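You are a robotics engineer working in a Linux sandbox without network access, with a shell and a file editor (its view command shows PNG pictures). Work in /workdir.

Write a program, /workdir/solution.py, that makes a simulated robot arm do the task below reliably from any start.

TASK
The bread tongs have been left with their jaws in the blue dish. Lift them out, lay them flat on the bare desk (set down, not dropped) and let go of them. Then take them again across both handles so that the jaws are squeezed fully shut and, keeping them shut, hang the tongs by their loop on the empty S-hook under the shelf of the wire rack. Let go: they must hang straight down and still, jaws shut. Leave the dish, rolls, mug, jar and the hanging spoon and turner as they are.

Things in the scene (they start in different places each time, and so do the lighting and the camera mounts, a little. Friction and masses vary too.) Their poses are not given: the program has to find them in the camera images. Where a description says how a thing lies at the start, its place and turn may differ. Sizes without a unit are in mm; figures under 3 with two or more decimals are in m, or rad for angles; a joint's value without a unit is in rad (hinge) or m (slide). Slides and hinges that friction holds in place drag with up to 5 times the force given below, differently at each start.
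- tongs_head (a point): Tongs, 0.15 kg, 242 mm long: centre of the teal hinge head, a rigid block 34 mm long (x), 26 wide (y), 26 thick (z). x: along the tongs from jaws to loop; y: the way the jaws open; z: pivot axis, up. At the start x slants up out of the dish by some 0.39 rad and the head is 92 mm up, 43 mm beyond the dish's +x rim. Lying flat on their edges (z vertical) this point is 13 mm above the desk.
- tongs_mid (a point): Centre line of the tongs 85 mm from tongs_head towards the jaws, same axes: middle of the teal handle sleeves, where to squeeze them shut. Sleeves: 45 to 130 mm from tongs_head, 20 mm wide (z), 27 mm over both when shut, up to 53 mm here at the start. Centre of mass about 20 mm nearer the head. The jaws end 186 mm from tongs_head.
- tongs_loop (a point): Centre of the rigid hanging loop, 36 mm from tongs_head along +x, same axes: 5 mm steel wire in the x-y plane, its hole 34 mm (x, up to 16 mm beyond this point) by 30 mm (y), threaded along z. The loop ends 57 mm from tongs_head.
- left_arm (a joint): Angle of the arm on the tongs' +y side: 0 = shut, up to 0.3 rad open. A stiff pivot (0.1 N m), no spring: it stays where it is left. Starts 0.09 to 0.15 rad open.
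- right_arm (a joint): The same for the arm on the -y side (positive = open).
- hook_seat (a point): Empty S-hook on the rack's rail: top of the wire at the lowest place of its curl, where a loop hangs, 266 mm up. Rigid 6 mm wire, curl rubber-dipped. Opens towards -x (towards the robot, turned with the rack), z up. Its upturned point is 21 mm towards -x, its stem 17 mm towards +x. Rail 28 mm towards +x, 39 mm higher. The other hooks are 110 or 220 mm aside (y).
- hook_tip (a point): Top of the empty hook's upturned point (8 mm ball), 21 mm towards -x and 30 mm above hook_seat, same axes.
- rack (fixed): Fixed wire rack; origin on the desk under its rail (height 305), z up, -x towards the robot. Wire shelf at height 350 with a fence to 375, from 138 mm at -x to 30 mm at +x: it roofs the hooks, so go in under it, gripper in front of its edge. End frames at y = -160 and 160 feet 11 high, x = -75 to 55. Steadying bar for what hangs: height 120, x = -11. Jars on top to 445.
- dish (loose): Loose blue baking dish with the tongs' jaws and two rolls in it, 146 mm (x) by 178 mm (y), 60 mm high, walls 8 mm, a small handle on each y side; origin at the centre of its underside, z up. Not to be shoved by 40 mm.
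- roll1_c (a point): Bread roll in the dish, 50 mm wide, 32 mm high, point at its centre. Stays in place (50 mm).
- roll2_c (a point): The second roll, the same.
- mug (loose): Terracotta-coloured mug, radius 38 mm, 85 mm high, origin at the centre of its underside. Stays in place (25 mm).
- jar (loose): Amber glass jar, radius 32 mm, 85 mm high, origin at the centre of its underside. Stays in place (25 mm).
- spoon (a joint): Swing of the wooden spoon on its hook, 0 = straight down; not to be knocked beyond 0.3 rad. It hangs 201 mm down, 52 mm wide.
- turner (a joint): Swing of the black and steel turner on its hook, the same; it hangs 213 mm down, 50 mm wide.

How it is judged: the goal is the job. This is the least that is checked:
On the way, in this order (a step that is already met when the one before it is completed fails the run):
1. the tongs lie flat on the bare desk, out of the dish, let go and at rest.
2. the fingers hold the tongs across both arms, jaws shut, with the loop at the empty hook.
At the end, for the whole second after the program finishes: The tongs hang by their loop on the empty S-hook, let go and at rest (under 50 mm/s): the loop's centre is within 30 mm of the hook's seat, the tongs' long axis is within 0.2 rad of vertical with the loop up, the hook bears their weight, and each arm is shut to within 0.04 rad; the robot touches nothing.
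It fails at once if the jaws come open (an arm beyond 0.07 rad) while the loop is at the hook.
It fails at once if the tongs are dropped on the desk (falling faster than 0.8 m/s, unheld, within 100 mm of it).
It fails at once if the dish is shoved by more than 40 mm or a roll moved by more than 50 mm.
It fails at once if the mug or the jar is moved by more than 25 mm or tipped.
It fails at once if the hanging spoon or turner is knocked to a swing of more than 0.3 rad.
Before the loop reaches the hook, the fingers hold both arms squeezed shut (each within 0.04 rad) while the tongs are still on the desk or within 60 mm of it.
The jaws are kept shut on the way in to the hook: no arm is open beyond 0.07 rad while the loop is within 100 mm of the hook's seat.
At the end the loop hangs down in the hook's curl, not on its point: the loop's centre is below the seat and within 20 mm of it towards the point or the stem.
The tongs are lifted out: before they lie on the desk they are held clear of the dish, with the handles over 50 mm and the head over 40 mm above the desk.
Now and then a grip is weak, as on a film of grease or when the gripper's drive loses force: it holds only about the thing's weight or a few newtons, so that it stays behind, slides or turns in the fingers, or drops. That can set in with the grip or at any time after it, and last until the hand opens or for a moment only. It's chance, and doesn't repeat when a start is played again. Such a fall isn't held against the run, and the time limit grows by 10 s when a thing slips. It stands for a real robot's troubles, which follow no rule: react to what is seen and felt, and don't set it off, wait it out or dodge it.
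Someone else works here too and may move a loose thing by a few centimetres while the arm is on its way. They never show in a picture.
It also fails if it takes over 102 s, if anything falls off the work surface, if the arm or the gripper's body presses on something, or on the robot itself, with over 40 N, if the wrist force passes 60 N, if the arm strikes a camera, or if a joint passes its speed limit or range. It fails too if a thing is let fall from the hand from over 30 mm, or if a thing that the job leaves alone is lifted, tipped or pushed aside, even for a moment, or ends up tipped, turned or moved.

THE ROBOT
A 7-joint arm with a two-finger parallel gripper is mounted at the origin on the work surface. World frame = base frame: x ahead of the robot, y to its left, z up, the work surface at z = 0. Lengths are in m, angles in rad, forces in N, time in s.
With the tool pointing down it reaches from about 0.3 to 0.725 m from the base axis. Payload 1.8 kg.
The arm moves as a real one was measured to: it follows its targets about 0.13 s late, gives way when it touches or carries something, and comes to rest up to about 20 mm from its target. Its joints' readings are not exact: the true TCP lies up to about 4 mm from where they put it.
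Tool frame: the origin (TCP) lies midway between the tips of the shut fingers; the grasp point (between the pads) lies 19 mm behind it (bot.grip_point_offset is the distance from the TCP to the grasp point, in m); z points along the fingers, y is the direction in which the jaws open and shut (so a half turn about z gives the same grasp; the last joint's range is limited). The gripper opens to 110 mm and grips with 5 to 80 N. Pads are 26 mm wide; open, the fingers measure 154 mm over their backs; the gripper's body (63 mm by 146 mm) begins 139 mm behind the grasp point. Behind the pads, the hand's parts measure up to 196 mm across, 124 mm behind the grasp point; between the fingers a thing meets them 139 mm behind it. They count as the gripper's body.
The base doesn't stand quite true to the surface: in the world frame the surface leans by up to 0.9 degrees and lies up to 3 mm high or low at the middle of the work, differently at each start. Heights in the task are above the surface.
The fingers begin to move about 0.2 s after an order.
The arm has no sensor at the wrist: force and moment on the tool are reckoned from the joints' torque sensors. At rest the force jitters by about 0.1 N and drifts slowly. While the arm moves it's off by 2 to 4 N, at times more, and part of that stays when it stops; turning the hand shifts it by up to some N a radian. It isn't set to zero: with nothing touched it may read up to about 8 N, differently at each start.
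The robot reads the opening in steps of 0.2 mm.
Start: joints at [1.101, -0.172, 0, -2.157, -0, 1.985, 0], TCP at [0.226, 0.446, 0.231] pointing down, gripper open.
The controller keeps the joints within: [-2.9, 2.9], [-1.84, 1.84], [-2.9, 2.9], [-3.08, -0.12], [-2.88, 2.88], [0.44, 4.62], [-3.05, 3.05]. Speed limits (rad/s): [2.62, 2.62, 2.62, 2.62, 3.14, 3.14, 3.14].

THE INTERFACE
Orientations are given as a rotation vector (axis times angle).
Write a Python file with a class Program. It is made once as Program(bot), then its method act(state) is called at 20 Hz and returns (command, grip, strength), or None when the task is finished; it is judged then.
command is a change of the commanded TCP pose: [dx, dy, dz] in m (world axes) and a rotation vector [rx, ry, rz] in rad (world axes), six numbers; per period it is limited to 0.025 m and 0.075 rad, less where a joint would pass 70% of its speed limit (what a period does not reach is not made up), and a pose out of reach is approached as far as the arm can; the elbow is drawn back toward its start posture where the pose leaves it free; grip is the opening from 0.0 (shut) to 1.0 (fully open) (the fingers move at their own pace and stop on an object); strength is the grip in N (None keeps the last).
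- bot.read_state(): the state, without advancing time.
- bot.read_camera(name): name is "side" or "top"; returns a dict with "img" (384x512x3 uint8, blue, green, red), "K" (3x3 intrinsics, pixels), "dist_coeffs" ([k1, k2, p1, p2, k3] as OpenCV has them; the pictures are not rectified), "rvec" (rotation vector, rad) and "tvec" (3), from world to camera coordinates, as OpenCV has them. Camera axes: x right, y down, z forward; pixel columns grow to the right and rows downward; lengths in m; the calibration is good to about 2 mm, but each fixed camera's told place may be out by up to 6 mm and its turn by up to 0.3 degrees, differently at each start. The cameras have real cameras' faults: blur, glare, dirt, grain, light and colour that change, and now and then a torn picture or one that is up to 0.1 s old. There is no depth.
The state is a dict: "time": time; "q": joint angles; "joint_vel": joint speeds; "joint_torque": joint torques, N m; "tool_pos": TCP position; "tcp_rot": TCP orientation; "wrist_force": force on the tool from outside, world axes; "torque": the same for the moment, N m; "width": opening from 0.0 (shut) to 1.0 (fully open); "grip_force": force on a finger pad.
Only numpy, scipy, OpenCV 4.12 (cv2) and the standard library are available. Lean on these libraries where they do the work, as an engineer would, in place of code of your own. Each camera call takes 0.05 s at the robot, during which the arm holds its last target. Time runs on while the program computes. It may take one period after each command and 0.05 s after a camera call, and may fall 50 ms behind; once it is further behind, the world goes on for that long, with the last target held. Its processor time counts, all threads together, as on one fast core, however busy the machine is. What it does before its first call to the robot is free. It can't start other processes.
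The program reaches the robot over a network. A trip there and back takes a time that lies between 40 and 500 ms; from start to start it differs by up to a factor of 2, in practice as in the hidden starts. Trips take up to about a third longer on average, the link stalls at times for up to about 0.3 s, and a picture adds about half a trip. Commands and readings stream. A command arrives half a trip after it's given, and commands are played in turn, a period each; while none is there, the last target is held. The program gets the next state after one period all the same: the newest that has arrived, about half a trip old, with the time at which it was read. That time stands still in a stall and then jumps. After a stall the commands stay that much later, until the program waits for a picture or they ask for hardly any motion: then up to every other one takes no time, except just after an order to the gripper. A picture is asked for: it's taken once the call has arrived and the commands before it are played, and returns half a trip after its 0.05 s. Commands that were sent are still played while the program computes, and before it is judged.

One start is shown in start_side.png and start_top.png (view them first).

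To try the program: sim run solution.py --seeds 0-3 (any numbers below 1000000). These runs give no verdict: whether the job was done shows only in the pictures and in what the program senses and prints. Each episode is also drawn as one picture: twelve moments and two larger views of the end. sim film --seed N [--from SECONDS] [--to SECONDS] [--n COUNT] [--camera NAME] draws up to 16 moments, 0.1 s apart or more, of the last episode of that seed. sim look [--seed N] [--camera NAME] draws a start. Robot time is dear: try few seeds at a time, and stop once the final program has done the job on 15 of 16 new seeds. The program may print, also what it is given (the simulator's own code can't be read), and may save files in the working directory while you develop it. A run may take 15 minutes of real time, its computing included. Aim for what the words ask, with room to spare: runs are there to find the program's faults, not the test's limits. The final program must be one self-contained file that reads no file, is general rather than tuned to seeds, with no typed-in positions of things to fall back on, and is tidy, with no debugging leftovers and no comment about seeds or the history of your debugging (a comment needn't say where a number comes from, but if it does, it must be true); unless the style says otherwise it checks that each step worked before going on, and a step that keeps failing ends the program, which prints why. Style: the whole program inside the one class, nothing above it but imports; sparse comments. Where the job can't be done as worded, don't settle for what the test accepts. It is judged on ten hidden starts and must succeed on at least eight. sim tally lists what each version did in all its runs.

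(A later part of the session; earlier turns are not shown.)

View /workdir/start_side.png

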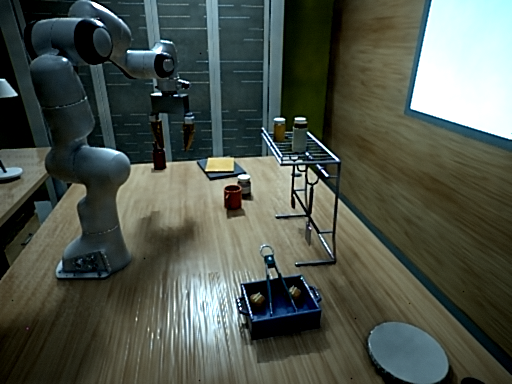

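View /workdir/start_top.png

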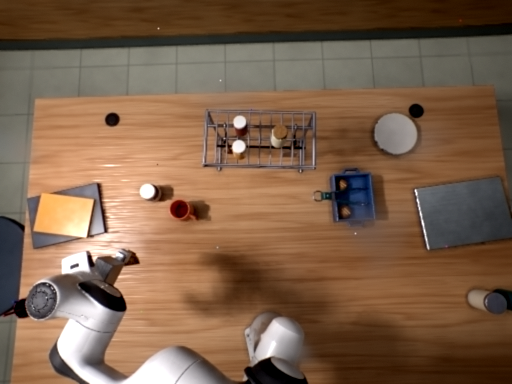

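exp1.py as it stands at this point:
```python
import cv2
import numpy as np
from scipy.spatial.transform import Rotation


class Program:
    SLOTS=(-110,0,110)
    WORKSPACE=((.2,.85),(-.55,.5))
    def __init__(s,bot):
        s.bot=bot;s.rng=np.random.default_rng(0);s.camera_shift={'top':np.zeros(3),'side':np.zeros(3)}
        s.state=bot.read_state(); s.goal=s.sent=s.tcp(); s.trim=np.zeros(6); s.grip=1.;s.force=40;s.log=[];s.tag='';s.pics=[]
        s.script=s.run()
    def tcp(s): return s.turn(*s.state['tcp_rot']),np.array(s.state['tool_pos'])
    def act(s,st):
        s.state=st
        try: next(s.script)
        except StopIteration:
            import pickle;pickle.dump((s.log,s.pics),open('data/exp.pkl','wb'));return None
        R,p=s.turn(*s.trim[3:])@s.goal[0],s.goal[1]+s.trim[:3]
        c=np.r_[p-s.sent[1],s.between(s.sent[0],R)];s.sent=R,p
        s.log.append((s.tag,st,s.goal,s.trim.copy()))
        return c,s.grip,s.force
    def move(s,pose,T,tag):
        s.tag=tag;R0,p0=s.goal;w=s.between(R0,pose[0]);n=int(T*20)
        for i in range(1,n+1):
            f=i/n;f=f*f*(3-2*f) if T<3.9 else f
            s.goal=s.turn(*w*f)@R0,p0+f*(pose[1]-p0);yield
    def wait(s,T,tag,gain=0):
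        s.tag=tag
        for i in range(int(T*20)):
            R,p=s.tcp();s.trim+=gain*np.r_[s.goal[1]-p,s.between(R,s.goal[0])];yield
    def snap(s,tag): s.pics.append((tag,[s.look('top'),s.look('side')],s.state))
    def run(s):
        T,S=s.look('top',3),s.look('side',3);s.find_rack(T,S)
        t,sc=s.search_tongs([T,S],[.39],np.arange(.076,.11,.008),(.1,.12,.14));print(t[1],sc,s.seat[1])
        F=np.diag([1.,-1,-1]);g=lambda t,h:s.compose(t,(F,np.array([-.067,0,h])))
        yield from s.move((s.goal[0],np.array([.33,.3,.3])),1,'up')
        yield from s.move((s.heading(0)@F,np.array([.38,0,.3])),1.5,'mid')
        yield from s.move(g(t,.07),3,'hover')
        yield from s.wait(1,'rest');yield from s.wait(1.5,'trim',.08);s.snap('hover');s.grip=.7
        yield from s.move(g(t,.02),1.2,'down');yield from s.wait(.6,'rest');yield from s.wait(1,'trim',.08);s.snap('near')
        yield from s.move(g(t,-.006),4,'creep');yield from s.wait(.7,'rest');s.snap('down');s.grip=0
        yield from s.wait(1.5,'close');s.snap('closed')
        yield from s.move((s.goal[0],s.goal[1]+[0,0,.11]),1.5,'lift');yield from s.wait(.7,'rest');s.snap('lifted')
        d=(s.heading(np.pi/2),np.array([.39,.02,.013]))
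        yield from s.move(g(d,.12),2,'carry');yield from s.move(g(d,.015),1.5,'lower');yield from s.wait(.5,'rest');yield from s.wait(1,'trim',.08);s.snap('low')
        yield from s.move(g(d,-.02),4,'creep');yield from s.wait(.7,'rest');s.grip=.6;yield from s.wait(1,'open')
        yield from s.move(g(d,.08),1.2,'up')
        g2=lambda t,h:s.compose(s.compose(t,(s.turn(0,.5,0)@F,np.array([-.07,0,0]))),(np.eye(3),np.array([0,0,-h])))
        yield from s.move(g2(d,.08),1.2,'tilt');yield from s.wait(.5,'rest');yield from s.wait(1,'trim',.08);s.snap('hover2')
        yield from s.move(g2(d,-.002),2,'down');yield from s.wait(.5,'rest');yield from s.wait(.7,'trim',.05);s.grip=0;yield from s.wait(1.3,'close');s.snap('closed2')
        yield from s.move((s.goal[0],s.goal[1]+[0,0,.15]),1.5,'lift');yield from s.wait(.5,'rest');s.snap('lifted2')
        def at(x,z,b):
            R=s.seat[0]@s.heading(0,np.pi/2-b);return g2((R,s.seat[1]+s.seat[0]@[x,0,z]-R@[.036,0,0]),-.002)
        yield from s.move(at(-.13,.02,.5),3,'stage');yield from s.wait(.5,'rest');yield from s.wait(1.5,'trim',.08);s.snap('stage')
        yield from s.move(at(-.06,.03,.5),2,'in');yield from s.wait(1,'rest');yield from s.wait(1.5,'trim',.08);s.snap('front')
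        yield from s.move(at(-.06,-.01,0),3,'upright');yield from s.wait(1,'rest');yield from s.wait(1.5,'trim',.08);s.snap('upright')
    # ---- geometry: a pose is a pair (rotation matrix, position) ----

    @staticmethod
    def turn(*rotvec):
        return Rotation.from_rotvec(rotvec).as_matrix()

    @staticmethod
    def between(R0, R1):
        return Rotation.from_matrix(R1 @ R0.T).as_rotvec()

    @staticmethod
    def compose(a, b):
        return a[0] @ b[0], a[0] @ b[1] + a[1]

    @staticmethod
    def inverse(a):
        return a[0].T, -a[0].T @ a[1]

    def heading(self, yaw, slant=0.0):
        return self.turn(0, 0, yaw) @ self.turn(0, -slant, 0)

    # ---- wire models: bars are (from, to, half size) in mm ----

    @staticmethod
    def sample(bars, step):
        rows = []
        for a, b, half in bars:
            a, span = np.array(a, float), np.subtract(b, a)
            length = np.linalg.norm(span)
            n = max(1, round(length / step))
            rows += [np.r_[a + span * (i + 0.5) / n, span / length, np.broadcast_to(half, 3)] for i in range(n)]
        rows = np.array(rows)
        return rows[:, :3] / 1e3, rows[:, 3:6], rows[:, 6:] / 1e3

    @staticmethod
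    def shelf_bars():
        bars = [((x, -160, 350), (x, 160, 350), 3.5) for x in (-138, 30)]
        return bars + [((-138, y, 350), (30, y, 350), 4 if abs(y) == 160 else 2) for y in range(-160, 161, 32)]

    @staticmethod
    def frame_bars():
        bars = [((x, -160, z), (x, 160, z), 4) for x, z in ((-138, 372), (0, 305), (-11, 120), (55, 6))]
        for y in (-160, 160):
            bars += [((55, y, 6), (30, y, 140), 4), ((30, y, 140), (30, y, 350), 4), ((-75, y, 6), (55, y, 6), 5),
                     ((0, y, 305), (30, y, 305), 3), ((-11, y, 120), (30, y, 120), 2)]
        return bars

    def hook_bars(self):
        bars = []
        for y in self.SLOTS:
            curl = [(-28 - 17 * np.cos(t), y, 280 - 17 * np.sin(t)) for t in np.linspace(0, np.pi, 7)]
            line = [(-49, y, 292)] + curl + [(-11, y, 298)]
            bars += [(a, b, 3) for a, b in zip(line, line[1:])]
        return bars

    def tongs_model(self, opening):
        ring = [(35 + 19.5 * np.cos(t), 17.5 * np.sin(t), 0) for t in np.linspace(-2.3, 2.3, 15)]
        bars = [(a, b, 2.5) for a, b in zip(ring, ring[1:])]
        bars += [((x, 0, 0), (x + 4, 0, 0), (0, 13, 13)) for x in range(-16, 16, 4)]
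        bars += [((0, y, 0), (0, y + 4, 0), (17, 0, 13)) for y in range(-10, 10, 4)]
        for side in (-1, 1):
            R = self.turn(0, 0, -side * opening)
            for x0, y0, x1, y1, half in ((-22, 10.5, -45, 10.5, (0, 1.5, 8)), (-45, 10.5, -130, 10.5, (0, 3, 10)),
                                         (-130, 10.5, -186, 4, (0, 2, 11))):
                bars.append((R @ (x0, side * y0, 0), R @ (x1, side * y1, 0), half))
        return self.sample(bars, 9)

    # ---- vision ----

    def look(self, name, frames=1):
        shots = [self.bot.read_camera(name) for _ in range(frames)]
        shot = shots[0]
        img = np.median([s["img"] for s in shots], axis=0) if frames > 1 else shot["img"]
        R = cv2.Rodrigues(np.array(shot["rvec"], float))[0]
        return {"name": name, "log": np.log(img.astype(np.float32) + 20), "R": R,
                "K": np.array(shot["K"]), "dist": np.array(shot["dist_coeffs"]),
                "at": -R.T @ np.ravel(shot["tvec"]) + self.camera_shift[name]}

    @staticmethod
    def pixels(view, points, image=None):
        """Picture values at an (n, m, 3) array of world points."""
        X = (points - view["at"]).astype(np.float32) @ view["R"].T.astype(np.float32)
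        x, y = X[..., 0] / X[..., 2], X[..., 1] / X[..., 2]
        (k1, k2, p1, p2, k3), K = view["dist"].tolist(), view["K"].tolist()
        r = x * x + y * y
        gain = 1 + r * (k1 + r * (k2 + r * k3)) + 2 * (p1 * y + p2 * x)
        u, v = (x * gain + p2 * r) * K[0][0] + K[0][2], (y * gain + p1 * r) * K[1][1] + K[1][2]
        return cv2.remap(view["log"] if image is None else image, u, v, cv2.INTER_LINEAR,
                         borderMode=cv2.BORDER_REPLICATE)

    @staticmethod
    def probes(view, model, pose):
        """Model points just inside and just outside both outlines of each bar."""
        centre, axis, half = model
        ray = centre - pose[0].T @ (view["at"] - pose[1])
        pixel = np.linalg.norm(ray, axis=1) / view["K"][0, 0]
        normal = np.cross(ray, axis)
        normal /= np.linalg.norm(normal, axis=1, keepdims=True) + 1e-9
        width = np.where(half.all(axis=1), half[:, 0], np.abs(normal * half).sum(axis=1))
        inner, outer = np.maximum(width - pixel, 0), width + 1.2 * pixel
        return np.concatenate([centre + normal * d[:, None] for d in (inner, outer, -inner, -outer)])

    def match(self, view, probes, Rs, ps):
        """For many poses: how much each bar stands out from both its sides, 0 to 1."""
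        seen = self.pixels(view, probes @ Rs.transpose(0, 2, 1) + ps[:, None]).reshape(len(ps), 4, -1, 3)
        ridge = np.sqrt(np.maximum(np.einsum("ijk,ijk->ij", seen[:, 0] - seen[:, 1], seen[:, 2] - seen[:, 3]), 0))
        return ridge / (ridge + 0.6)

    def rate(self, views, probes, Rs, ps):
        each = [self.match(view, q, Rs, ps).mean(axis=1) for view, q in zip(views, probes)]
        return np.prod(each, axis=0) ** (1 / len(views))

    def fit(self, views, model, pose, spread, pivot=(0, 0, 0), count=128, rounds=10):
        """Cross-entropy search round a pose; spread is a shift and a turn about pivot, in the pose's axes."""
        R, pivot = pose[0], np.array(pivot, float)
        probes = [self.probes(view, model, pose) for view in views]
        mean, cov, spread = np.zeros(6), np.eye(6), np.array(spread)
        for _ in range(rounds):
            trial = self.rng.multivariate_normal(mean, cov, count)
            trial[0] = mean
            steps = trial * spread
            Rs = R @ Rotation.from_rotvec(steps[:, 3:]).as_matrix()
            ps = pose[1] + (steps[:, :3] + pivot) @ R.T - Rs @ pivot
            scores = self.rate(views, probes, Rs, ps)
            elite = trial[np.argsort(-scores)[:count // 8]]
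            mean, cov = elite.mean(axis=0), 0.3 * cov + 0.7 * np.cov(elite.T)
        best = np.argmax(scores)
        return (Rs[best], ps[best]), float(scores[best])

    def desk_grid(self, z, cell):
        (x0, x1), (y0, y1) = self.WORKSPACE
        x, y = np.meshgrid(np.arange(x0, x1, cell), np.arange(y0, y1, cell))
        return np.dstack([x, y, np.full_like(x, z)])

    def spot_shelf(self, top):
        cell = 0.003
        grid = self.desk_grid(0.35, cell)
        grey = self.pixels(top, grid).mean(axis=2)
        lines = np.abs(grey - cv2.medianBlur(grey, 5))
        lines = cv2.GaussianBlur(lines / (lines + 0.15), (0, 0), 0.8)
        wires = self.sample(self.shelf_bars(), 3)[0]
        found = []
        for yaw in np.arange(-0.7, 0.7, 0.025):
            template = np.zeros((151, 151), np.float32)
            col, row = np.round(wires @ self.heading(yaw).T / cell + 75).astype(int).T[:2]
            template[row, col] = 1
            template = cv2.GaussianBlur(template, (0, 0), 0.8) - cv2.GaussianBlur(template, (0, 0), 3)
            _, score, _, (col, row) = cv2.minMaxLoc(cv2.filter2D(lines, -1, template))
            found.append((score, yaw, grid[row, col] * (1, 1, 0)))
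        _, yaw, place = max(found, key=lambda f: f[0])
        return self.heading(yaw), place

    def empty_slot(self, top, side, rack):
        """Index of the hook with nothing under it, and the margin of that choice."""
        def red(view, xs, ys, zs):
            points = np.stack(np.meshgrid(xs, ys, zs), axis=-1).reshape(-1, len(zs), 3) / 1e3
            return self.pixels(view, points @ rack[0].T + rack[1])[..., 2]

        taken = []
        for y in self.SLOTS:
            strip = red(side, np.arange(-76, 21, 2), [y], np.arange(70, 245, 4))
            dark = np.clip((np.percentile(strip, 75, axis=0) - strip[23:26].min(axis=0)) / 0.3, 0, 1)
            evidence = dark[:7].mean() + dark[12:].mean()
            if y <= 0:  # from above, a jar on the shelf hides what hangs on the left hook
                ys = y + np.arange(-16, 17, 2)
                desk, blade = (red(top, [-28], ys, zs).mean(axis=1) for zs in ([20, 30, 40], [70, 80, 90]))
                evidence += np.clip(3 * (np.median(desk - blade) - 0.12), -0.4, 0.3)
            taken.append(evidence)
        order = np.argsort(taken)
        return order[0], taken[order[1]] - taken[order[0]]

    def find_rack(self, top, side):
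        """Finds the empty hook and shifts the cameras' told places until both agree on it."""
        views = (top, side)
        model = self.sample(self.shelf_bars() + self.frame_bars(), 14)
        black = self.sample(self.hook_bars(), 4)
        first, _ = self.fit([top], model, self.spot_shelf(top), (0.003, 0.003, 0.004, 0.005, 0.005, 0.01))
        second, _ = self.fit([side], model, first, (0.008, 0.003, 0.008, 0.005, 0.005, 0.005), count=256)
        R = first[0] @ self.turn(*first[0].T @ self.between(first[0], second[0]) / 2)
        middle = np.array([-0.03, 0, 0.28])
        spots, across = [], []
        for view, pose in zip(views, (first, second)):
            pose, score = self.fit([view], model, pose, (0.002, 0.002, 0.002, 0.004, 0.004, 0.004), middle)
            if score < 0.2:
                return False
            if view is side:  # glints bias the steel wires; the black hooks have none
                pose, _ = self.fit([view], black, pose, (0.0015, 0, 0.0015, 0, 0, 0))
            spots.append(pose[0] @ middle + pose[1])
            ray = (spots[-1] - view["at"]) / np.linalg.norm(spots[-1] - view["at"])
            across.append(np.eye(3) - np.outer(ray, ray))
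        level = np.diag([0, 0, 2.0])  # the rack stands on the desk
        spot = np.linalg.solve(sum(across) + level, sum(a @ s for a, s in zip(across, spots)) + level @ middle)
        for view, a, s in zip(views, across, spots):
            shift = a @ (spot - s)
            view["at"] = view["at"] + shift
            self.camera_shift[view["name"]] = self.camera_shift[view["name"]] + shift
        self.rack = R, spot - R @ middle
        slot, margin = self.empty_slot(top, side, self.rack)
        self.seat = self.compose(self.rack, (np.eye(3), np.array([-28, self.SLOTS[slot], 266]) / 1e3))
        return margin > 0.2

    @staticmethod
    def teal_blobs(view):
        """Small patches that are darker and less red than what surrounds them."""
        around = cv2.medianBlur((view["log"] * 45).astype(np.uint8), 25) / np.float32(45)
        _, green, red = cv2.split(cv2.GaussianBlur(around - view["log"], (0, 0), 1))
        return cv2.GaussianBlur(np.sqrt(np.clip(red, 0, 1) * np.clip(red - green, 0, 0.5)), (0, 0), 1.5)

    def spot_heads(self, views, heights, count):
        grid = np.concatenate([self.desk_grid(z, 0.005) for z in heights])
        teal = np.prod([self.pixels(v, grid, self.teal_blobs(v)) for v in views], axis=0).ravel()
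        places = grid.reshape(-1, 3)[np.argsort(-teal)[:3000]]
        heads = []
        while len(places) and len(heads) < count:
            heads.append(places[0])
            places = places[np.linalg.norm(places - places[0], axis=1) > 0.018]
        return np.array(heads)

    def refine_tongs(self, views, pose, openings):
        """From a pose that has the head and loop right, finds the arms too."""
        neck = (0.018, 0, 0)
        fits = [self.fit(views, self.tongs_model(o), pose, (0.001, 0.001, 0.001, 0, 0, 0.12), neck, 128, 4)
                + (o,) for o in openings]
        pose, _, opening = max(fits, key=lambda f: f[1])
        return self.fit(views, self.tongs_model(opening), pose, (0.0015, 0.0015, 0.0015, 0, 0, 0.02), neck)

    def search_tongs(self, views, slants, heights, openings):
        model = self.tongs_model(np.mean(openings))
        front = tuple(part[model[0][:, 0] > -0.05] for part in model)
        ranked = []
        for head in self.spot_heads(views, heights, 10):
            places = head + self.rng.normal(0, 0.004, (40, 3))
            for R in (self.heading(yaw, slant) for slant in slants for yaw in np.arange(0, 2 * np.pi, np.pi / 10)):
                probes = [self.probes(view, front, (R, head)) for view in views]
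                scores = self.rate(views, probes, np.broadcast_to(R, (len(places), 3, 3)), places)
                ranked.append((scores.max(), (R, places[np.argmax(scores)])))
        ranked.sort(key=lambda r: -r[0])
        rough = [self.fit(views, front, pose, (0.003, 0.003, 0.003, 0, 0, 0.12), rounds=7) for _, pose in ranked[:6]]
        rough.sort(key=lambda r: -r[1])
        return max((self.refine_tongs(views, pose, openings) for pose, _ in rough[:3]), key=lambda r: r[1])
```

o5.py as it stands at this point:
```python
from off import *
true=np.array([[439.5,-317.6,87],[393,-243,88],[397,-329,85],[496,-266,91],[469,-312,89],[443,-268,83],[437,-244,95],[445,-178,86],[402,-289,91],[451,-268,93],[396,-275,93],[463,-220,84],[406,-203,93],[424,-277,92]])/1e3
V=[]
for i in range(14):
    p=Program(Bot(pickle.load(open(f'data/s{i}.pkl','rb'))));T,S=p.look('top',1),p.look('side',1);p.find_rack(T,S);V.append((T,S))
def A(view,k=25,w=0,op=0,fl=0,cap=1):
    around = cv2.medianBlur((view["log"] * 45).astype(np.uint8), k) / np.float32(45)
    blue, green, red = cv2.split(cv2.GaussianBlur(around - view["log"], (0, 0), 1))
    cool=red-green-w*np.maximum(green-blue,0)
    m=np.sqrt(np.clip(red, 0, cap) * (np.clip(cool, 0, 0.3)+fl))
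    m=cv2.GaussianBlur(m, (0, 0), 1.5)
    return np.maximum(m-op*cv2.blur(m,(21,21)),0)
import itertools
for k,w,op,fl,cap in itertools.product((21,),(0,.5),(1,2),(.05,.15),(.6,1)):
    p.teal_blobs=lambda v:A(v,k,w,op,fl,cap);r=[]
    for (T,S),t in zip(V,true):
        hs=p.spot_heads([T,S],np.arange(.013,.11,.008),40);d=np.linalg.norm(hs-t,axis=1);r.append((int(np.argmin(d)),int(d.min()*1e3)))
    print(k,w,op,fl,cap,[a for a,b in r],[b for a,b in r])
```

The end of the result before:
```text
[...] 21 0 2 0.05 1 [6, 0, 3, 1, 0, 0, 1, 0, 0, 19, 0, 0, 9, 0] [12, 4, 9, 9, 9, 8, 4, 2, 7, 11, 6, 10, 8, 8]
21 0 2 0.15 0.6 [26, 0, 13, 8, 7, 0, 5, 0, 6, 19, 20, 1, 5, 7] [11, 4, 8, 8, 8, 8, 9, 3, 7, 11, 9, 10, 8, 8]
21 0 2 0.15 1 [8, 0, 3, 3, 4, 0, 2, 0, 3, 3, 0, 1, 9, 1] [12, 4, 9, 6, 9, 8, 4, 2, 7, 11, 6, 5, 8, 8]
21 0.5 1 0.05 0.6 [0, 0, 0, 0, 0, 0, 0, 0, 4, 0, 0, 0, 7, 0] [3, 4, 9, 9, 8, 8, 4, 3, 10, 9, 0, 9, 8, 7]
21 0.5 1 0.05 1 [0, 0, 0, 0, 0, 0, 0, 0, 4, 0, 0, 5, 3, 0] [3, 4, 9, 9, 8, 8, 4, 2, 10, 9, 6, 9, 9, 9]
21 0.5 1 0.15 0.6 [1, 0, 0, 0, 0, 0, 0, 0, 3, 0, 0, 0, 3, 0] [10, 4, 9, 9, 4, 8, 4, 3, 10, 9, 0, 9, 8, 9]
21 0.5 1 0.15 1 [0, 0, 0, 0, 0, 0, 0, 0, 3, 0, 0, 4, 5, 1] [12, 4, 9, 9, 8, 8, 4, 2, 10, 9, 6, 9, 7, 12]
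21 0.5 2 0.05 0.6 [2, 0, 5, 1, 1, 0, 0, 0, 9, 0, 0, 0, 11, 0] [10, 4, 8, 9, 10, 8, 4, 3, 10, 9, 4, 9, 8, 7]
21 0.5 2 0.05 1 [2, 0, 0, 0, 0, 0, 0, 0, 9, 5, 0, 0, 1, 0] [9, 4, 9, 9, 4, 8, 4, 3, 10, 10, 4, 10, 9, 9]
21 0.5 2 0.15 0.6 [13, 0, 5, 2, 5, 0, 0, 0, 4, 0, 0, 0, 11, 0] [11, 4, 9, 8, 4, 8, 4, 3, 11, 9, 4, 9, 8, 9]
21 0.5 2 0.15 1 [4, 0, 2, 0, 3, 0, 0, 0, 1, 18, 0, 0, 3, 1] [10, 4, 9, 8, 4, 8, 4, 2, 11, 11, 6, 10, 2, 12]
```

```bash
cd /workdir; cat > main.txt <<'E'
    """Lifts the tongs out of the dish, lays them on the desk, takes them again and hangs them up."""

    class Setback(Exception):
        """A step did not work; the job is taken up again from what is then seen."""

    PERIOD = 0.05
    WORKSPACE = ((0.15, 0.85), (-0.55, 0.5))
    SLOTS = (-110, 0, 110)  # hooks along the rail, mm
    DOWN = np.diag([1.0, -1.0, -1.0])
    LOOP = np.array([0.036, 0, 0])
    BALANCE = np.array([-0.066, 0, 0])  # gripped here, the tongs do not want to turn
    FLAT_HEIGHT, DISH_HEIGHT, DISH_SLANT = 0.013, 0.092, 0.39
    STRENGTH = 50.0
    HANG_TILT = 0.45  # fingers slanted on the handles, so that the wrist can hold the tongs upright
    # The loop's way onto the hook: (x, z) from the seat and the tongs' lean from upright.
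    # Upright, the hole is no taller than the hook, so the loop goes over the point leaning forward.
    STAGE = (-0.130, 0.020, 0.80)
    SIGHT = (-0.066, 0.012, 0.55)
    THREAD = ((-0.041, 0.033, 0.55), (-0.020, 0.0205, 0.55), (-0.011, 0.010, 0.45), (-0.005, 0.002, 0.25),
              (-0.001, -0.002, 0.04))

    def __init__(self, bot):
        self.bot = bot
        self.rng = np.random.default_rng(0)
        self.camera_shift = {"top": np.zeros(3), "side": np.zeros(3)}
        self.shut_tongs = self.tongs_model(0)
        self.state = bot.read_state()
        self.home = self.goal = self.sent = self.hand()
        self.goals, self.forces = [self.goal], [np.array(self.state["wrist_force"])]
        self.trim = np.zeros(6)
        self.lag = 8  # periods from an order to its showing in the state
        self.opening, self.strength = 1.0, self.STRENGTH
        self.hold = None  # pose of the tongs in the hand
        self.firm_width = None  # opening that a grip must keep
        self.rack = self.seat = self.lane = self.spot = None
        self.script = self.job()

    def act(self, state):
        self.state = state
        try:
            next(self.script)
        except StopIteration:
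            return None
        target = self.turn(*self.trim[3:]) @ self.goal[0], self.goal[1] + self.trim[:3]
        command = self.error(self.sent, target)
        self.sent = target
        return command, self.opening, self.strength

    # ---- the job ----

    def job(self):
        tongs = self.survey()
        if tongs is None:
            print("Stopping: could not make out the rack, its empty hook and the tongs.")
            return
        laid = False
        for _ in range(6):
            try:
                if self.hold is None and tongs is None:
                    tongs = yield from self.find_again()
                    if self.hangs(tongs):
                        return
                if self.hold is None and not (laid and self.ready_to_hang(tongs)):
                    yield from self.pick(tongs, self.carry_tilt(tongs))
                if self.hold is not None:
                    tongs = yield from self.put_down()
                    laid = True
                yield from self.pick(tongs, self.HANG_TILT, must_lie_flat=True)
                yield from self.hang()
                return
            except self.Setback as setback:
                reason, tongs, self.firm_width = setback, None, None
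                print(f"Setback at {self.state['time']:.1f} s: {reason}.")
        print(f"Stopping after repeated setbacks, the last being: {reason}.")

    def survey(self):
        for _ in range(3):
            start = self.bot.read_state()["time"]
            top, side = self.look("top", 3), self.look("side", 3)
            trip = ((self.bot.read_state()["time"] - start) / 6 - 0.05) / 1.5
            self.lag = int(np.clip(round((trip + 0.22) / self.PERIOD), 5, 15))
            if not self.find_rack(top, side):
                continue
            heights = self.DISH_HEIGHT + np.arange(-0.016, 0.017, 0.008)
            tongs, score = self.search_tongs([top, side], heights, [self.DISH_SLANT], (0.1, 0.12, 0.14))
            if score > 0.29:
                corners = np.array([[-0.138, -0.16, 0], [-0.138, 0.16, 0]]) @ self.rack[0].T + self.rack[1]
                self.lane = np.clip(corners[:, 0].min() - 0.145, 0.33, 0.42)
                self.spot = self.bare_spot(top)
                return tongs
        return None

    def find_again(self):
        self.opening = 0.7
        yield from self.wait(0.4)
        yield from self.move([self.lifted(self.goal, 0.08)])
        slants = (-0.3, 0, self.DISH_SLANT, 0.8, 1.2)
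        yield from self.travel(self.home)
        for _ in range(2):
            views = [self.look("top"), self.look("side")]
            tongs, score = self.search_tongs(views, np.arange(0.013, 0.2, 0.01), slants, (0, 0.06, 0.12))
            hanging, hanging_score = self.see_hanging(views)
            if hanging_score > max(score, 0.25):
                return hanging
            if score > 0.27:
                return self.resting(tongs)
        raise self.Setback("the tongs are nowhere to be seen")

    def pick(self, tongs, tilt, must_lie_flat=False):
        """Takes the tongs across both handles at their balance point and lifts them."""
        flip = not self.wrist_allows(self.grasp(tongs, tilt))
        self.opening, self.strength = (0.55 if self.lies_flat(tongs) else 0.7), self.STRENGTH
        for _ in range(3):
            yield from self.travel(self.backed(self.grasp(tongs, tilt, flip), 0.10))
            expected, tongs = tongs, self.look_again(tongs)
            if np.linalg.norm(self.balance(tongs) - self.balance(expected)) < 0.02:
                break
        else:
            raise self.Setback("the tongs keep moving")
        flat = self.lies_flat(tongs)
        if must_lie_flat and not flat:
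            raise self.Setback("the tongs do not lie flat on the desk")

        corner = 0.013 * abs(np.sin(tilt))
        above = self.grasp(tongs, tilt, flip, -0.008 - corner)
        yield from self.move([self.backed(above, 0.04), above], speed=0.12)
        yield from self.settle(0.002)
        touched = yield from self.touch(-tongs[0][:, 2], 0.035 if flat else 0.018)
        if touched:
            self.goal = self.shifted(self.goal, 0.003 * tongs[0][:, 2])
        yield from self.wait(0.3)

        self.opening = 0.0
        yield from self.wait(0.5 + self.lag * self.PERIOD)
        width = self.state["width"] * 0.11
        if not 0.02 < width < 0.03 or self.state["grip_force"] < 0.5 * self.STRENGTH:
            raise self.Setback("the fingers did not squeeze the handles shut")
        depth = 0.011 - corner if touched else 0.007
        self.hold = self.inverse(self.grasp((np.eye(3), np.zeros(3)), tilt, flip, depth))
        self.firm_width = width
        yield from self.move([self.lifted(self.goal, 0.09)], speed=0.12)

    def put_down(self):
        """Lays the held tongs on the bare spot, lets go, and returns where they should lie."""
        self.firm_width = None
        yield from self.settle(0.01)
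        self.see_held()
        rise = max(0, 0.085 - self.lowest(self.goal))
        yield from self.travel(self.over_spot(0.09), self.shifted(self.goal, (0, 0, rise)))
        yield from self.settle(0.01)
        self.see_held()
        yield from self.move([self.over_spot(0.016)], speed=0.12)
        yield from self.settle(0.004)
        touched = yield from self.touch((0, 0, -1), 0.05)
        if touched and self.goal[1][2] > 0.03:  # only one end is down: let the tongs swivel level
            self.strength = 8.0
            yield from self.wait(0.5)
            touched = yield from self.touch((0, 0, -1), self.goal[1][2] + 0.015)
        if not touched:
            raise self.Setback("the desk was not felt")
        yield from self.wait(0.3)
        self.hold, self.opening = None, 0.55
        yield from self.wait(0.5)
        yield from self.move([self.shifted(self.goal, (0, 0, 0.07))], speed=0.15)
        return self.spot

    def hang(self):
        yield from self.travel(self.hand_for(*self.STAGE), self.lifted(self.goal, 0.04))
        for rise in (0, 0.004, -0.004):
            yield from self.settle(0.004)
            self.sight_loop()
            yield from self.move([self.hand_for(*self.SIGHT)], speed=0.08, spin=0.4)
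            yield from self.settle(0.003)
            self.sight_loop()
            if (yield from self.thread(rise)):
                break
        else:
            raise self.Setback("the loop did not go onto the hook")

        self.hold, self.opening = None, 0.55
        yield from self.wait(0.7)
        away = self.seat[0] @ self.turn(0, -0.5, 0) @ self.DOWN, self.seat[1] + self.seat[0] @ (-0.13, 0, -0.08)
        yield from self.move([self.backed(self.goal, 0.035), away], speed=0.08, spin=0.5)
        yield from self.wait(1.5)
        for _ in range(2):
            tongs, score = self.see_hanging([self.look("side", 2)])
            if score > 0.3 and self.hangs(tongs):
                return
        raise self.Setback("the tongs are not seen hanging")

    def thread(self, rise):
        """Passes the loop over the point and lowers it until the hook is felt; backs out if it is not."""
        path = [self.hand_for(x, z + rise, lean) for x, z, lean in self.THREAD]
        yield from self.move(path[:1], speed=0.04)
        yield from self.settle(0.0015, 2.5)
        firm_width, self.firm_width = self.firm_width, None
        free = yield from self.move(path[1:], speed=0.022, spin=0.2, force_limit=7.0)
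        if free:
            yield from self.settle(0.003)
            if (yield from self.touch((0, 0, -1), 0.032)):
                yield from self.wait(0.3)
                return True
        reached = np.argmin([np.linalg.norm(self.hand()[1] - p) for _, p in path])
        yield from self.move(path[reached::-1], speed=0.03, spin=0.3)
        self.firm_width = firm_width
        yield from self.move([self.hand_for(*self.STAGE)], speed=0.08, spin=0.4)
        return False

    def sight_loop(self):
        """Measures the loop in the same pictures as the hook, so that the cameras' errors cancel."""
        hand, tongs, slipped = self.see_held()
        if slipped:
            yield_to = "the tongs have shifted in the fingers"
            raise self.Setback(yield_to)
        self.hold = self.hold_from(hand, tongs)

    # ---- poses for the job ----

    def balance(self, tongs):
        return tongs[0] @ self.BALANCE + tongs[1]

    def lies_flat(self, tongs):
        return abs(tongs[0][2, 0]) < 0.17 and self.balance(tongs)[2] < 0.035

    def resting(self, tongs):
        """A seen pose, put right by what the tongs are known to rest on."""
        R, p = tongs
        yaw, slant = np.arctan2(R[1, 0], R[0, 0]), np.arcsin(R[2, 0])
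        if self.lies_flat(tongs):
            return self.heading(yaw), np.r_[p[:2], self.FLAT_HEIGHT]
        if abs(slant - self.DISH_SLANT) < 0.13 and abs(p[2] - self.DISH_HEIGHT) < 0.015:
            return self.heading(yaw, self.DISH_SLANT), np.r_[p[:2], (p[2] + self.DISH_HEIGHT) / 2]
        return self.heading(yaw, slant), p

    def hangs(self, tongs):
        return tongs[0][2, 0] > np.cos(0.2) and np.linalg.norm(tongs[0] @ self.LOOP + tongs[1] - self.seat[1]) < 0.03

    def grasp(self, tongs, tilt, flip=False, depth=0.0):
        """Hand pose across the handles, leaning towards the loop by tilt, with its tip depth past the centre line."""
        R = self.turn(0, tilt, 0) @ self.DOWN @ self.turn(0, 0, np.pi * flip)
        return self.compose(tongs, (R, self.BALANCE - (0.01 * np.sin(tilt), 0, depth)))

    def wrist_allows(self, hand):
        yaw = self.unpack(hand)[3]
        return abs(yaw - np.arctan2(hand[1][1], hand[1][0])) < 2.4

    def clearance(self, hand):
        """Gap between the rack's shelf and balls that enclose the hand and wrist."""
        R, p = self.compose(self.inverse(self.rack), hand)
        back, radius = np.array([(0.12, 0.06), (0.19, 0.085), (0.28, 0.1), (0.36, 0.085)]).T
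        centres = p - back[:, None] * R[:, 2]
        nearest = np.clip(centres, (-0.141, -0.164, 0.346), (0.035, 0.164, 0.445))
        return np.min(np.linalg.norm(centres - nearest, axis=1) - radius)

    def can_reach(self, hand):
        return hand[0][2, 2] < -0.5 and min(self.clearance(hand), self.clearance(self.backed(hand, 0.1))) > 0

    def ready_to_hang(self, tongs):
        hand = self.grasp(tongs, self.HANG_TILT)
        return self.lies_flat(tongs) and self.wrist_allows(hand) and self.can_reach(hand)

    def carry_tilt(self, tongs):
        for tilt in (0, -0.25, 0.25, -0.5, 0.5, -0.75, 0.75, -0.95):
            if self.can_reach(self.grasp(tongs, tilt)):
                return tilt
        raise self.Setback("the tongs lie where the hand cannot get at them")

    def lifted(self, hand, height):
        up = self.shifted(hand, (0, 0, height))
        return up if self.clearance(up) > 0.01 else self.backed(hand, height)

    def lowest(self, hand):
        R, p = self.compose(hand, self.hold)
        return min(p[2] + x * R[2, 0] - self.FLAT_HEIGHT for x in (-0.186, 0.04))

    def over_spot(self, height):
        """Hand pose with the held tongs over the bare spot, as level as the wrist allows."""
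        R = self.spot[0] @ self.hold[0].T
        lean = np.cross((0, 0, -1), R[:, 2])
        excess = np.arccos(-R[2, 2].clip(-1, 1)) - 0.8
        if excess > 0:
            R = self.turn(*-excess * lean / np.linalg.norm(lean)) @ R
        p = self.balance(self.spot) - R @ self.balance(self.hold)
        return self.shifted((R, p), (0, 0, height - self.lowest((R, p))))

    def at_hook(self, x, z, lean):
        R = self.seat[0] @ self.heading(0, np.pi / 2 - lean)
        return R, self.seat[1] + self.seat[0] @ (x, 0, z) - R @ self.LOOP

    def hand_for(self, x, z, lean):
        return self.compose(self.at_hook(x, z, lean), self.inverse(self.hold))

    def hold_from(self, hand, tongs):
        """The hold that puts the loop where it was seen; flat pads let the tongs turn one way only."""
        R, p = self.compose(self.inverse(hand), tongs)
        axis = self.hold[0].T @ R[:, 0]
        held = self.hold[0] @ self.turn(0, np.arctan2(-axis[2], axis[0]), 0)
        return held, p + R @ self.LOOP - held @ self.LOOP

    # ---- motion ----

    def hand(self):
        return self.turn(*self.state["tcp_rot"]), np.array(self.state["tool_pos"], float)

    def tick(self, trimming=False):
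        """One period. Trimming winds up the target until the soft arm is where it was sent."""
        self.goals.append(self.goal)
        before = self.state["time"]
        yield
        self.forces.append(np.array(self.state["wrist_force"]))
        if trimming and self.state["time"] > before:
            recent = self.goals[-self.lag:]
            travelled = np.linalg.norm(self.error(recent[0], recent[-1]) * (1, 1, 1, 0.15, 0.15, 0.15))
            if travelled < 0.06 * self.lag * self.PERIOD:
                self.trim += 0.07 * self.error(self.hand(), recent[0]).clip(-0.02, 0.02)
        width = self.state["width"] * 0.11
        if self.hold is not None and width < 0.012:
            self.hold = None
            raise self.Setback("the tongs slipped out of the fingers")
        if self.firm_width is not None and abs(width - self.firm_width) > 0.002:
            raise self.Setback("the grip gave way")

    def force(self, samples=3):
        return np.mean(self.forces[-samples:], axis=0)

    def wait(self, seconds):
        for _ in range(round(seconds / self.PERIOD)):
            yield from self.tick()

    def settle(self, tolerance, timeout=1.5):
        good = 0
        for step in range(round(timeout / self.PERIOD)):
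            yield from self.tick(trimming=True)
            error = self.error(self.hand(), self.goal)
            close = np.linalg.norm(error[:3]) < tolerance and np.linalg.norm(error[3:]) < 8 * tolerance
            good = good + 1 if close else 0
            if good >= 3 and step >= self.lag:
                return

    def unpack(self, hand):
        """Position, yaw and lean of the hand; blending these never winds the wrist the long way round."""
        R, p = hand
        axis = np.cross((0, 0, -1), R[:, 2])
        lean = axis / (np.linalg.norm(axis) + 1e-12) * np.arccos(-R[2, 2].clip(-1, 1))
        level = self.turn(*-lean) @ R
        return np.r_[p, np.arctan2(level[1, 0], level[0, 0]), lean[:2]]

    def pack(self, values):
        return self.turn(*values[4:], 0) @ self.heading(values[3]) @ self.DOWN, values[:3]

    def move(self, poses, speed=0.25, spin=0.9, force_limit=30.0):
        """Goes smoothly through the poses; stops and returns False if the force changes by force_limit."""
        knots = np.array([self.unpack(pose) for pose in [self.goal] + poses])
        legs = np.diff(knots, axis=0)
        times = np.maximum(np.linalg.norm(legs[:, :3], axis=1) / speed, np.linalg.norm(legs[:, 3:], axis=1) / spin)
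        times = np.r_[0, np.cumsum(times + 1e-6)]
        window = np.hanning(11) / np.hanning(11).sum()
        clock = np.arange(-9, times[-1] / self.PERIOD + 10) * self.PERIOD
        path = np.array([np.convolve(np.interp(clock, times, k), window, "valid") for k in knots.T]).T
        baseline = self.force(5)
        for values in path:
            self.goal = self.pack(values)
            yield from self.tick(trimming=True)
            if np.linalg.norm(self.force() - baseline) > force_limit:
                self.goal = self.hand()
                if force_limit < 30.0:
                    return False
                raise self.Setback("the hand ran into something")
        return True

    def travel(self, pose, via=None):
        """Moves to pose, keeping to the lane in front of the rack if the straight way is too near the shelf."""
        start = self.goal if via is None else via
        a, b = self.unpack(start), self.unpack(pose)
        gaps = [self.clearance(self.pack(a + f * (b - a))) for f in np.linspace(0, 1, 15)]
        detour = []
        if min(gaps) < min(0.05, gaps[0] - 0.005, gaps[-1] - 0.005):
            detour = [(R, np.r_[min(p[0], self.lane), p[1:]]) for R, p in (start, pose)]
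        yield from self.move([start] + detour + [pose])

    def touch(self, direction, distance):
        """Creeps along direction until something stops the hand, then takes the load off it."""
        direction, step = np.array(direction, float), 0.014 * self.PERIOD
        steps = round(distance / step)
        baseline, depths = self.force(6), []
        for i in range(steps + self.lag):
            if i < steps:
                self.goal = self.shifted(self.goal, step * direction)
            yield from self.tick()
            depths.append(self.hand()[1] @ direction)
            push = (baseline - self.force()) @ direction
            stalled = len(depths) > 5 and depths[-1] - depths[-6] < 2 * step
            if push > 8.0 or push > 3.5 and stalled:
                self.goal = self.shifted(self.goal, (depths[-1] - self.goal[1] @ direction) * direction)
                return True
        return False

E
python3 - <<'E'
s=open('/workdir/main.txt').read()
s=s.replace('''            yield_to = "the tongs have shifted in the fingers"
            raise self.Setback(yield_to)''','''            raise self.Setback("the tongs have shifted in the fingers")''')
s=s.replace("self.turn(0, -0.5, 0) @ self.DOWN","self.turn(0, -0.45, 0) @ self.DOWN")
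open('/workdir/main.txt','w').write(s)
s=open('/workdir/vision.txt').read()
s=s.replace('''    @staticmethod
    def between(R0, R1):
        return Rotation.from_matrix(R1 @ R0.T).as_rotvec()
''','''    @staticmethod
    def error(a, b):
        """Shift and turn, in world axes, that take pose a to pose b."""
        return np.r_[b[1] - a[1], Rotation.from_matrix(b[0] @ a[0].T).as_rotvec()]

    @staticmethod
    def shifted(pose, shift):
        return pose[0], pose[1] + shift

    @staticmethod
    def backed(hand, distance):
        return hand[0], hand[1] - distance * hand[0][:, 2]
''')
s=s.replace("first[0] @ self.turn(*first[0].T @ self.between(first[0], second[0]) / 2)","self.turn(*self.error(first, second)[3:] / 2) @ first[0]")
s=s.replace("(-130, 10.5, -186, 4, (0, 2, 11))):","(-130, 10.5, -160, 10.5, (0, 1.5, 9)), (-160, 10.5, -186, 1.5, (0, 1.5, 12))):")
s=s.replace("return self.sample(bars, 9)","return self.sample(bars, 8)")
a=s.index("        around = cv2.medianBlur")
s=s[:a]+'''        around = cv2.medianBlur((view["log"] * 45).astype(np.uint8), 21) / np.float32(45)
        blue, green, red = cv2.split(cv2.GaussianBlur(around - view["log"], (0, 0), 1))
        teal = red - green - 0.5 * np.maximum(green - blue, 0)
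        blobs = cv2.GaussianBlur(np.sqrt(red.clip(0, 0.6) * (teal.clip(0, 0.3) + 0.15)), (0, 0), 1.5)
        return np.maximum(blobs - cv2.blur(blobs, (21, 21)), 0)

    def spot_heads(self, views, heights, near):
        grid = np.concatenate([self.desk_grid(z, 0.005) for z in heights])
        teal = np.prod([self.pixels(v, grid, self.teal_blobs(v)) for v in views], axis=0)
        if near is not None:
            teal *= np.linalg.norm(grid - near[1], axis=2) < 0.1
        places = grid.reshape(-1, 3)[np.argsort(-teal.ravel())[:4000]]
        heads = [] if near is None else [near[1]]
        while len(places) and len(heads) < (12 if near is None else 6):
            heads.append(places[0])
            places = places[np.linalg.norm(places - places[0], axis=1) > 0.018]
        return heads

    def rank(self, views, model, candidates, keep):
        """The best poses among candidates, each of which is a rotation with many places."""
        ranked = []
        for R, places in candidates:
            probes = [self.probes(view, model, (R, places[0])) for view in views]
            scores = self.rate(views, probes, np.broadcast_to(R, (len(places), 3, 3)), places)
            ranked.append((scores.max(), (R, places[np.argmax(scores)])))
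        return [pose for _, pose in sorted(ranked, key=lambda r: -r[0])[:keep]]

    def search_tongs(self, views, heights, slants, openings, near=None):
        """Finds the head and loop first, then swings the arms into place."""
        model = self.tongs_model(np.mean(openings))
        front = tuple(part[model[0][:, 0] > -0.05] for part in model)
        yaws = np.arange(0, 2 * np.pi, np.pi / 10)
        if near is not None:
            yaws = np.arctan2(near[0][1, 0], near[0][0, 0]) + np.arange(-0.6, 0.7, 0.2)
        turns = [self.heading(yaw, slant) for slant in slants for yaw in yaws]
        candidates = [(R, head + self.rng.normal(0, (0.004, 0.004, 0.005), (48, 3)))
                      for head in self.spot_heads(views, heights, near) for R in turns]
        pitch = 0.1 * (len(slants) > 1)
        rough = [self.fit(views, front, pose, (0.003, 0.003, 0.003, 0, pitch, 0.12), rounds=7)
                 for pose in self.rank(views, front, candidates, 8)]
        neck, models, fits = (0.018, 0, 0), [self.tongs_model(o) for o in openings], []
        for pose, _ in sorted(rough, key=lambda r: -r[1])[:4]:
            swung = [self.fit(views, m, pose, (0.001, 0.001, 0.001, 0, pitch, 0.12), neck, rounds=4) for m in models]
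            best = np.argmax([score for _, score in swung])
            fits.append(self.fit(views, models[best], swung[best][0], (0.002, 0.002, 0.002, 0, pitch / 3, 0.02), neck))
        return max(fits, key=lambda f: f[1])

    def look_again(self, tongs):
        """Finds the tongs at or near where they were, in case they have been moved."""
        heights = tongs[1][2] + np.array([-0.008, 0, 0.008])
        for _ in range(2):
            views = [self.look("top"), self.look("side")]
            seen, score = self.search_tongs(views, heights, [np.arcsin(tongs[0][2, 0])], (0, 0.06, 0.12), tongs)
            if score > 0.24:
                return self.resting(seen)
        raise self.Setback("the tongs are not where they were")

    def see_held(self):
        """Returns the poses of hand and tongs, and whether the tongs have slid or turned; if so, updates the hold."""
        views = [self.look("top"), self.look("side")]
        self.state = self.bot.read_state()
        hand, model = self.hand(), self.shut_tongs
        expected, tip = self.compose(hand, self.hold), self.inverse(self.hold)[1]
        tongs, score = max((self.fit(views, model, expected, (0.004, 0.004, 0.004, 0.01, 0.02, 0.01), tip, 192)
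                            for _ in range(2)), key=lambda f: f[1])
        candidates = []
        for pitch in np.arange(-1.5, 1.51, 0.06):
            R = expected[0] @ self.turn(0, pitch, 0)
            slides = np.outer(self.rng.uniform(-0.02, 0.17, 80), (1, 0, 0)) + self.rng.normal(0, 0.004, (80, 3))
            candidates.append((R, hand[1] + (slides - (0, 0, tip[2])) @ R.T))
        for pose in self.rank(views, model, candidates, 4):
            other, other_score = self.fit(views, model, pose, (0.01, 0.003, 0.003, 0.01, 0.03, 0.01), tip)
            across = self.compose(self.inverse(other), hand)[1] - tip
            if other_score > 1.15 * score and np.linalg.norm(across[1:]) < 0.016:
                tongs, score = other, other_score / 1.15
        slide = self.compose(self.inverse(tongs), hand)[1][0] - tip[0]
        slipped = abs(slide) > 0.018 or abs(tongs[0][:, 0] @ expected[0][:, 2]) > 0.17
        if slipped:
            self.hold = self.hold_from(hand, tongs)
        return hand, tongs, slipped

    def see_hanging(self, views):
        spread = (0.003, 0.001, 0.003, 0.05, 0.03, 0.01)
        return self.fit(views, self.shut_tongs, self.at_hook(0, -0.016, 0), spread, self.LOOP)

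    def bare_spot(self, top):
        """Pose for the tongs along the lane, on the stretch that is most evenly the desk's colour."""
        x, y = np.meshgrid(np.arange(-0.07, 0.071, 0.005) + self.lane, np.arange(-0.4, 0.401, 0.005))
        colour = np.diff(self.pixels(top, np.dstack([x, y, np.full_like(x, 0.04)])), axis=2)
        cluttered = (np.linalg.norm(colour - np.median(colour, axis=(0, 1)), axis=2) > 0.25).mean(axis=1)
        places = np.arange(-0.15, 0.151, 0.01)
        nearness = np.clip(1 - (np.abs(y[:, 0] - places[:, None]) - 0.13) / 0.1, 0, 1) ** 2
        place = places[np.argmin(nearness @ cluttered + 2 * np.abs(places))]
        R = self.heading(np.pi / 2)
        return R, np.array([self.lane, place, self.FLAT_HEIGHT]) - R @ self.BALANCE
'''
open('/workdir/vision.txt','w').write(s)
E
cat head.txt main.txt vision.txt > solution.py
cat > wrap.txt <<'E'

import pickle as _pk, inspect as _in, time as _tm
np.set_printoptions(suppress=True,precision=3,linewidth=200)
_Base=Program
class Program(_Base):
    def __init__(s,bot):
        s.log=[];s.pics=[];s.tag='';s.ev=[]
        super().__init__(bot)
    def P(s,*a): print('%5.1f'%s.state['time'],*a)
    def act(s,st):
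        r=super().act(st);s.log.append((s.tag,st,s.goal,s.trim.copy()))
        if r is None or len(s.log)%100==0: _pk.dump((s.log,s.pics,s.ev,s.rack,s.seat),open('data/r_%d_%d.pkl'%(s.seat[1][0]*1e3,abs(s.seat[1][1])*1e3),'wb')) if r is None else None
        if r is None: s.P('END q',np.min([l[1]['q'] for l in s.log],0).round(2),np.max([l[1]['q'] for l in s.log],0).round(2),'file r_%d_%d'%(s.seat[1][0]*1e3,abs(s.seat[1][1])*1e3))
        return r
    def look(s,n,frames=1):
        v=super().look(n,frames);s.pics.append({**v,'log':v['log'].astype(np.float16)});return v
    def E(s,tag,pose,n=2): s.ev.append((tag,list(range(len(s.pics)-n,len(s.pics))),pose,s.state,s.hold))
    def survey(s):
        r=super().survey();s.P('seat',s.seat[1],'yaw %.2f'%np.arctan2(s.seat[0][1,0],s.seat[0][0,0]),'lag',s.lag,'spot',s.spot and s.spot[1]);return r
    def search_tongs(s,*a,**k):
        r=super().search_tongs(*a,**k);s.P('search',r[0][1]*1e3,Rotation.from_matrix(r[0][0]).as_euler('ZYX')[:2],'%.2f'%r[1]);s.E('search',r[0]);return r
    def see_held(s):
        h0=s.hold;r=super().see_held();e=s.compose(r[0],h0)
        d=(r[1][0]@s.LOOP+r[1][1])-(e[0]@s.LOOP+e[1])
        s.P('held dloop',(d*1e3).round(1),'rot',e[0].T@s.error(e,r[1])[3:],'SLIP' if r[2] else '');s.E('held',r[1]);s.ev[-1]=s.ev[-1][:4]+(h0,);return r
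    def see_hanging(s,v):
        r=super().see_hanging(v);s.P('hanging',s.L(r[0]),'%.2f'%r[1],'tilt %.3f'%np.arccos(r[0][0][2,0]));s.E('hang',r[0],len(v));return r
    def L(s,t): return (s.seat[0].T@(t[0]@s.LOOP+t[1]-s.seat[1])*1e3).round(1)
    def touch(s,d,dist):
        s.tag='touch';p=s.hand()[1];r=yield from super().touch(d,dist);s.tag=''
        s.P('touch',r,'after %.1f z %.1f'%((s.hand()[1]-p)@np.array(d)*1e3,s.hand()[1][2]*1e3),s.L(s.compose(s.hand(),s.hold)) if s.hold and s.hand()[1][2]>.1 else '');return r
    def move(s,poses,**k):
        if k.get('force_limit',30)>=30: return (yield from super().move(poses,**k))
        s.tag='thread';n=len(s.log);f=s.force(5);r=yield from super().move(poses,**k);s.tag=''
        F=np.array([l[1]['wrist_force'] for l in s.log[n:]])-f;out=[]
        for l in s.log[n:]:
            x,y,z=s.L(s.compose((s.turn(*l[1]['tcp_rot']),l[1]['tool_pos']),s.hold));out.append((x*.853-z*.523,y,x*.523+z*.853))
        out=np.array(out);i=np.argmin(abs(out[:,0]+29))
        s.P('thread',r,'at ball y,c',out[i,1:].round(1),'max|y| %.1f'%abs(out[:,1]).max(),'maxF %.1f'%np.linalg.norm(F,axis=1).max());return r
E
cat solution.py wrap.txt > dev.py; sim run dev.py --seeds 0-2
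```

```text
seed 0: ran (93.34 s, 4.72 s of it while the program computed)
  peaks (forces smoothed over 0.04 s; joint_speed as a share of its limit): {'wrist_N': 10.39, 'joint_speed': 0.62}
  printed:
      0.0 search [ 392.808 -242.65    87.533] [ 1.488 -0.389] 0.44
      0.0 seat [0.643 0.07  0.266] yaw -0.14 lag 8 spot [0.368 0.066 0.013]
      6.8 search [ 393.108 -241.986   86.142] [ 1.485 -0.382] 0.45
     12.2 touch False after 17.8 z 56.5 
     15.8 held dloop [0.4 0.2 6.5] rot [ 0.041 -0.051  0.005] 
     19.0 held dloop [4.7 0.6 5.2] rot [ 0.005 -0.018 -0.013] 
     23.0 touch True after 17.6 z 6.2 
     25.8 search [372.581  50.177  -8.242] [1.581 0.   ] 0.41
     31.6 touch True after 23.1 z 4.4 
     38.3 held dloop [12.2 -1.9 13.3] rot [-0.006  0.006 -0.003] SLIP
    Setback at 38.3 s: the tongs have shifted in the fingers.
     39.7 held dloop [2.  0.9 1.4] rot [0.004 0.009 0.041] 
     43.5 held dloop [  -6.8 -124.4  142. ] rot [ 0.003 -1.518  0.02 ] SLIP
     49.3 touch False after 41.1 z 48.6 
    Setback at 49.3 s: the desk was not felt.
     50.5 held dloop [ -1.2 -42.8 -49.1] rot [-0.003 -0.217  0.029] SLIP
     53.5 held dloop [-0.9 -7.4 10.4] rot [-0.028 -0.07   0.045] 
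     60.1 touch False after 49.4 z 105.9 [-265.5  -87.4  -68.8]
    Setback at 60.1 s: the desk was not felt.
     61.3 held dloop [-2.7 -4.2  7.4] rot [ 0.002 -0.032  0.047] 
     63.9 held dloop [-0.3 -5.6  6.6] rot [-0.012 -0.019  0.03 ] 
     70.7 touch False after 46.3 z 107.8 [-262.   -85.3  -67. ]
    Setback at 70.7 s: the desk was not felt.
     71.9 held dloop [-1.8  0.1  5.3] rot [ 0.004 -0.037  0.055] 
     74.5 held dloop [-0.7 -8.1  6.6] rot [-0.018 -0.025  0.037] 
     81.3 touch False after 46.0 z 108.1 [-261.8  -84.7  -66.7]
    Setback at 81.3 s: the desk was not felt.
     82.5 held dloop [-1.9 -0.5  6.3] rot [-0.007 -0.063  0.055] 
     85.1 held dloop [-0.9 -8.5  6.9] rot [-0.022 -0.047  0.035] 
     91.8 touch False after 45.9 z 108.1 [-261.8  -84.6  -66.7]
    Setback at 91.8 s: the desk was not felt.
    Stopping after repeated setbacks, the last being: the desk was not felt.
     91.8 END q [-0.81 -0.87 -1.31 -2.83 -0.77  1.63 -2.62] [ 1.1   0.37  0.46 -1.89  0.5   2.68  0.43] file r_642_69
seed 1: ran (55.82 s, 2.57 s of it while the program computed)
  peaks (forces smoothed over 0.04 s; joint_speed as a share of its limit): {'wrist_N': 6.29, 'joint_speed': 0.71}
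  printed:
      0.0 search [ 440.682 -316.496   86.069] [ 1.619 -0.39 ] 0.40
      0.0 seat [0.618 0.146 0.263] yaw 0.11 lag 7 spot [0.356 0.066 0.013]
      6.4 search [ 441.944 -316.7     88.525] [ 1.615 -0.39 ] 0.32
     11.1 touch False after 18.8 z 56.2 
     14.4 held dloop [-1.7  0.5  3.5] rot [-0.006 -0.012  0.001] 
     17.4 held dloop [ 0.1 -2.1 10.2] rot [ 0.007 -0.017 -0.009] 
     21.4 touch True after 20.2 z 3.8 
     24.2 search [354.087  63.772  14.836] [1.565 0.   ] 0.36
     29.4 touch True after 24.1 z 4.1 
     35.3 held dloop [-3.2  1.8  4.7] rot [ 0.027  0.035 -0.034] 
     38.9 held dloop [ 0.4 -3.2  1.9] rot [-0.004 -0.018 -0.023] 
     46.7 thread True at ball y,c [1.2 6.2] max|y| 4.9 maxF 3.2
     49.2 touch True after 7.4 z 142.5 [ -0.3  -1.4 -11.4]
     54.0 hanging [  4.5   0.2 -18.9] 0.66 tilt 0.040
     54.0 END q [-1.68 -0.86 -1.18 -2.87 -0.97  1.55 -2.74] [ 1.1   0.63  1.94 -1.39  0.58  4.15  1.04] file r_618_145
seed 2: ran (95.22 s, 6.12 s of it while the program computed)
  peaks (forces smoothed over 0.04 s; joint_speed as a share of its limit): {'wrist_N': 7.73, 'joint_speed': 0.62}
  printed:
      0.0 search [ 396.841 -328.496   84.744] [ 1.492 -0.389] 0.47
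      0.0 seat [0.652 0.078 0.266] yaw 0.04 lag 8 spot [0.391 0.066 0.013]
      6.8 search [ 396.7   -331.048   78.948] [ 1.485 -0.389] 0.37
     12.0 touch False after 18.7 z 51.8 
     15.5 held dloop [2.4 3.3 7.5] rot [ 0.005 -0.027  0.025] 
     18.9 held dloop [  1.2 -90.8 154.6] rot [ 0.004 -1.519  0.046] SLIP
     25.7 touch True after 47.8 z 28.5 
     28.3 search [400.555   5.863  -2.864] [1.55 0.  ] 0.43
     29.8 search [398.395 -41.981  12.699] [1.536 0.   ] 0.33
     31.4 search [397.954 -76.713   7.451] [1.683 0.   ] 0.26
    Setback at 31.4 s: the tongs keep moving.
     36.1 search [400.296  18.177  18.62 ] [ 1.539 -0.068] 0.47
     36.1 hanging [  5.2   0.2 -19.7] 0.29 tilt 0.108
     40.3 search [398.978   4.226  30.787] [1.529 0.   ] 0.44
     46.5 touch True after 27.6 z 0.2 
     52.6 held dloop [16.4  0.5 22.7] rot [-0.034  0.008 -0.009] SLIP
    Setback at 52.6 s: the tongs have shifted in the fingers.
     54.0 held dloop [-0.  -0.9 -0. ] rot [ 0.016 -0.009 -0.009] 
     57.6 held dloop [ -1.7 -98.5  95.2] rot [-0.016 -1.136  0.002] SLIP
     63.4 touch False after 41.5 z 52.7 
    Setback at 63.4 s: the desk was not felt.
     64.5 held dloop [  -0.7 -192.3   69.4] rot [ 0.012 -1.435  0.022] SLIP
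     67.0 held dloop [-2.9 85.  -2.2] rot [0.015 0.447 0.036] SLIP
     73.1 touch False after 49.1 z 43.0 
    Setback at 73.1 s: the desk was not felt.
     74.2 held dloop [ 0.7 12.6  2.2] rot [-0.021  0.075  0.031] 
     76.8 held dloop [ -5.5  16.3 -10. ] rot [-0.038 -0.022  0.015] 
     83.4 touch False after 50.8 z 41.7 
    Setback at 83.4 s: the desk was not felt.
     84.5 held dloop [ -1.5 -12.5  10.8] rot [-0.024 -0.045  0.046] 
     87.1 held dloop [-1.4 -0.9 -3.2] rot [0.008 0.026 0.05 ] 
     93.7 touch False after 50.3 z 41.4 
    Setback at 93.7 s: the desk was not felt.
    Stopping after repeated setbacks, the last being: the desk was not felt.
     93.7 END q [-0.95 -0.89 -1.29 -2.76 -0.86  1.58 -2.71] [ 1.1   0.57  0.76 -1.55  0.56  2.46  0.11] file r_651_77
seed 0 drawn, picture: /workdir/pics/film_18_0.png
seed 1 drawn, picture: /workdir/pics/film_18_1.png
seed 2 drawn, picture: /workdir/pics/film_18_2.png
3 run
```

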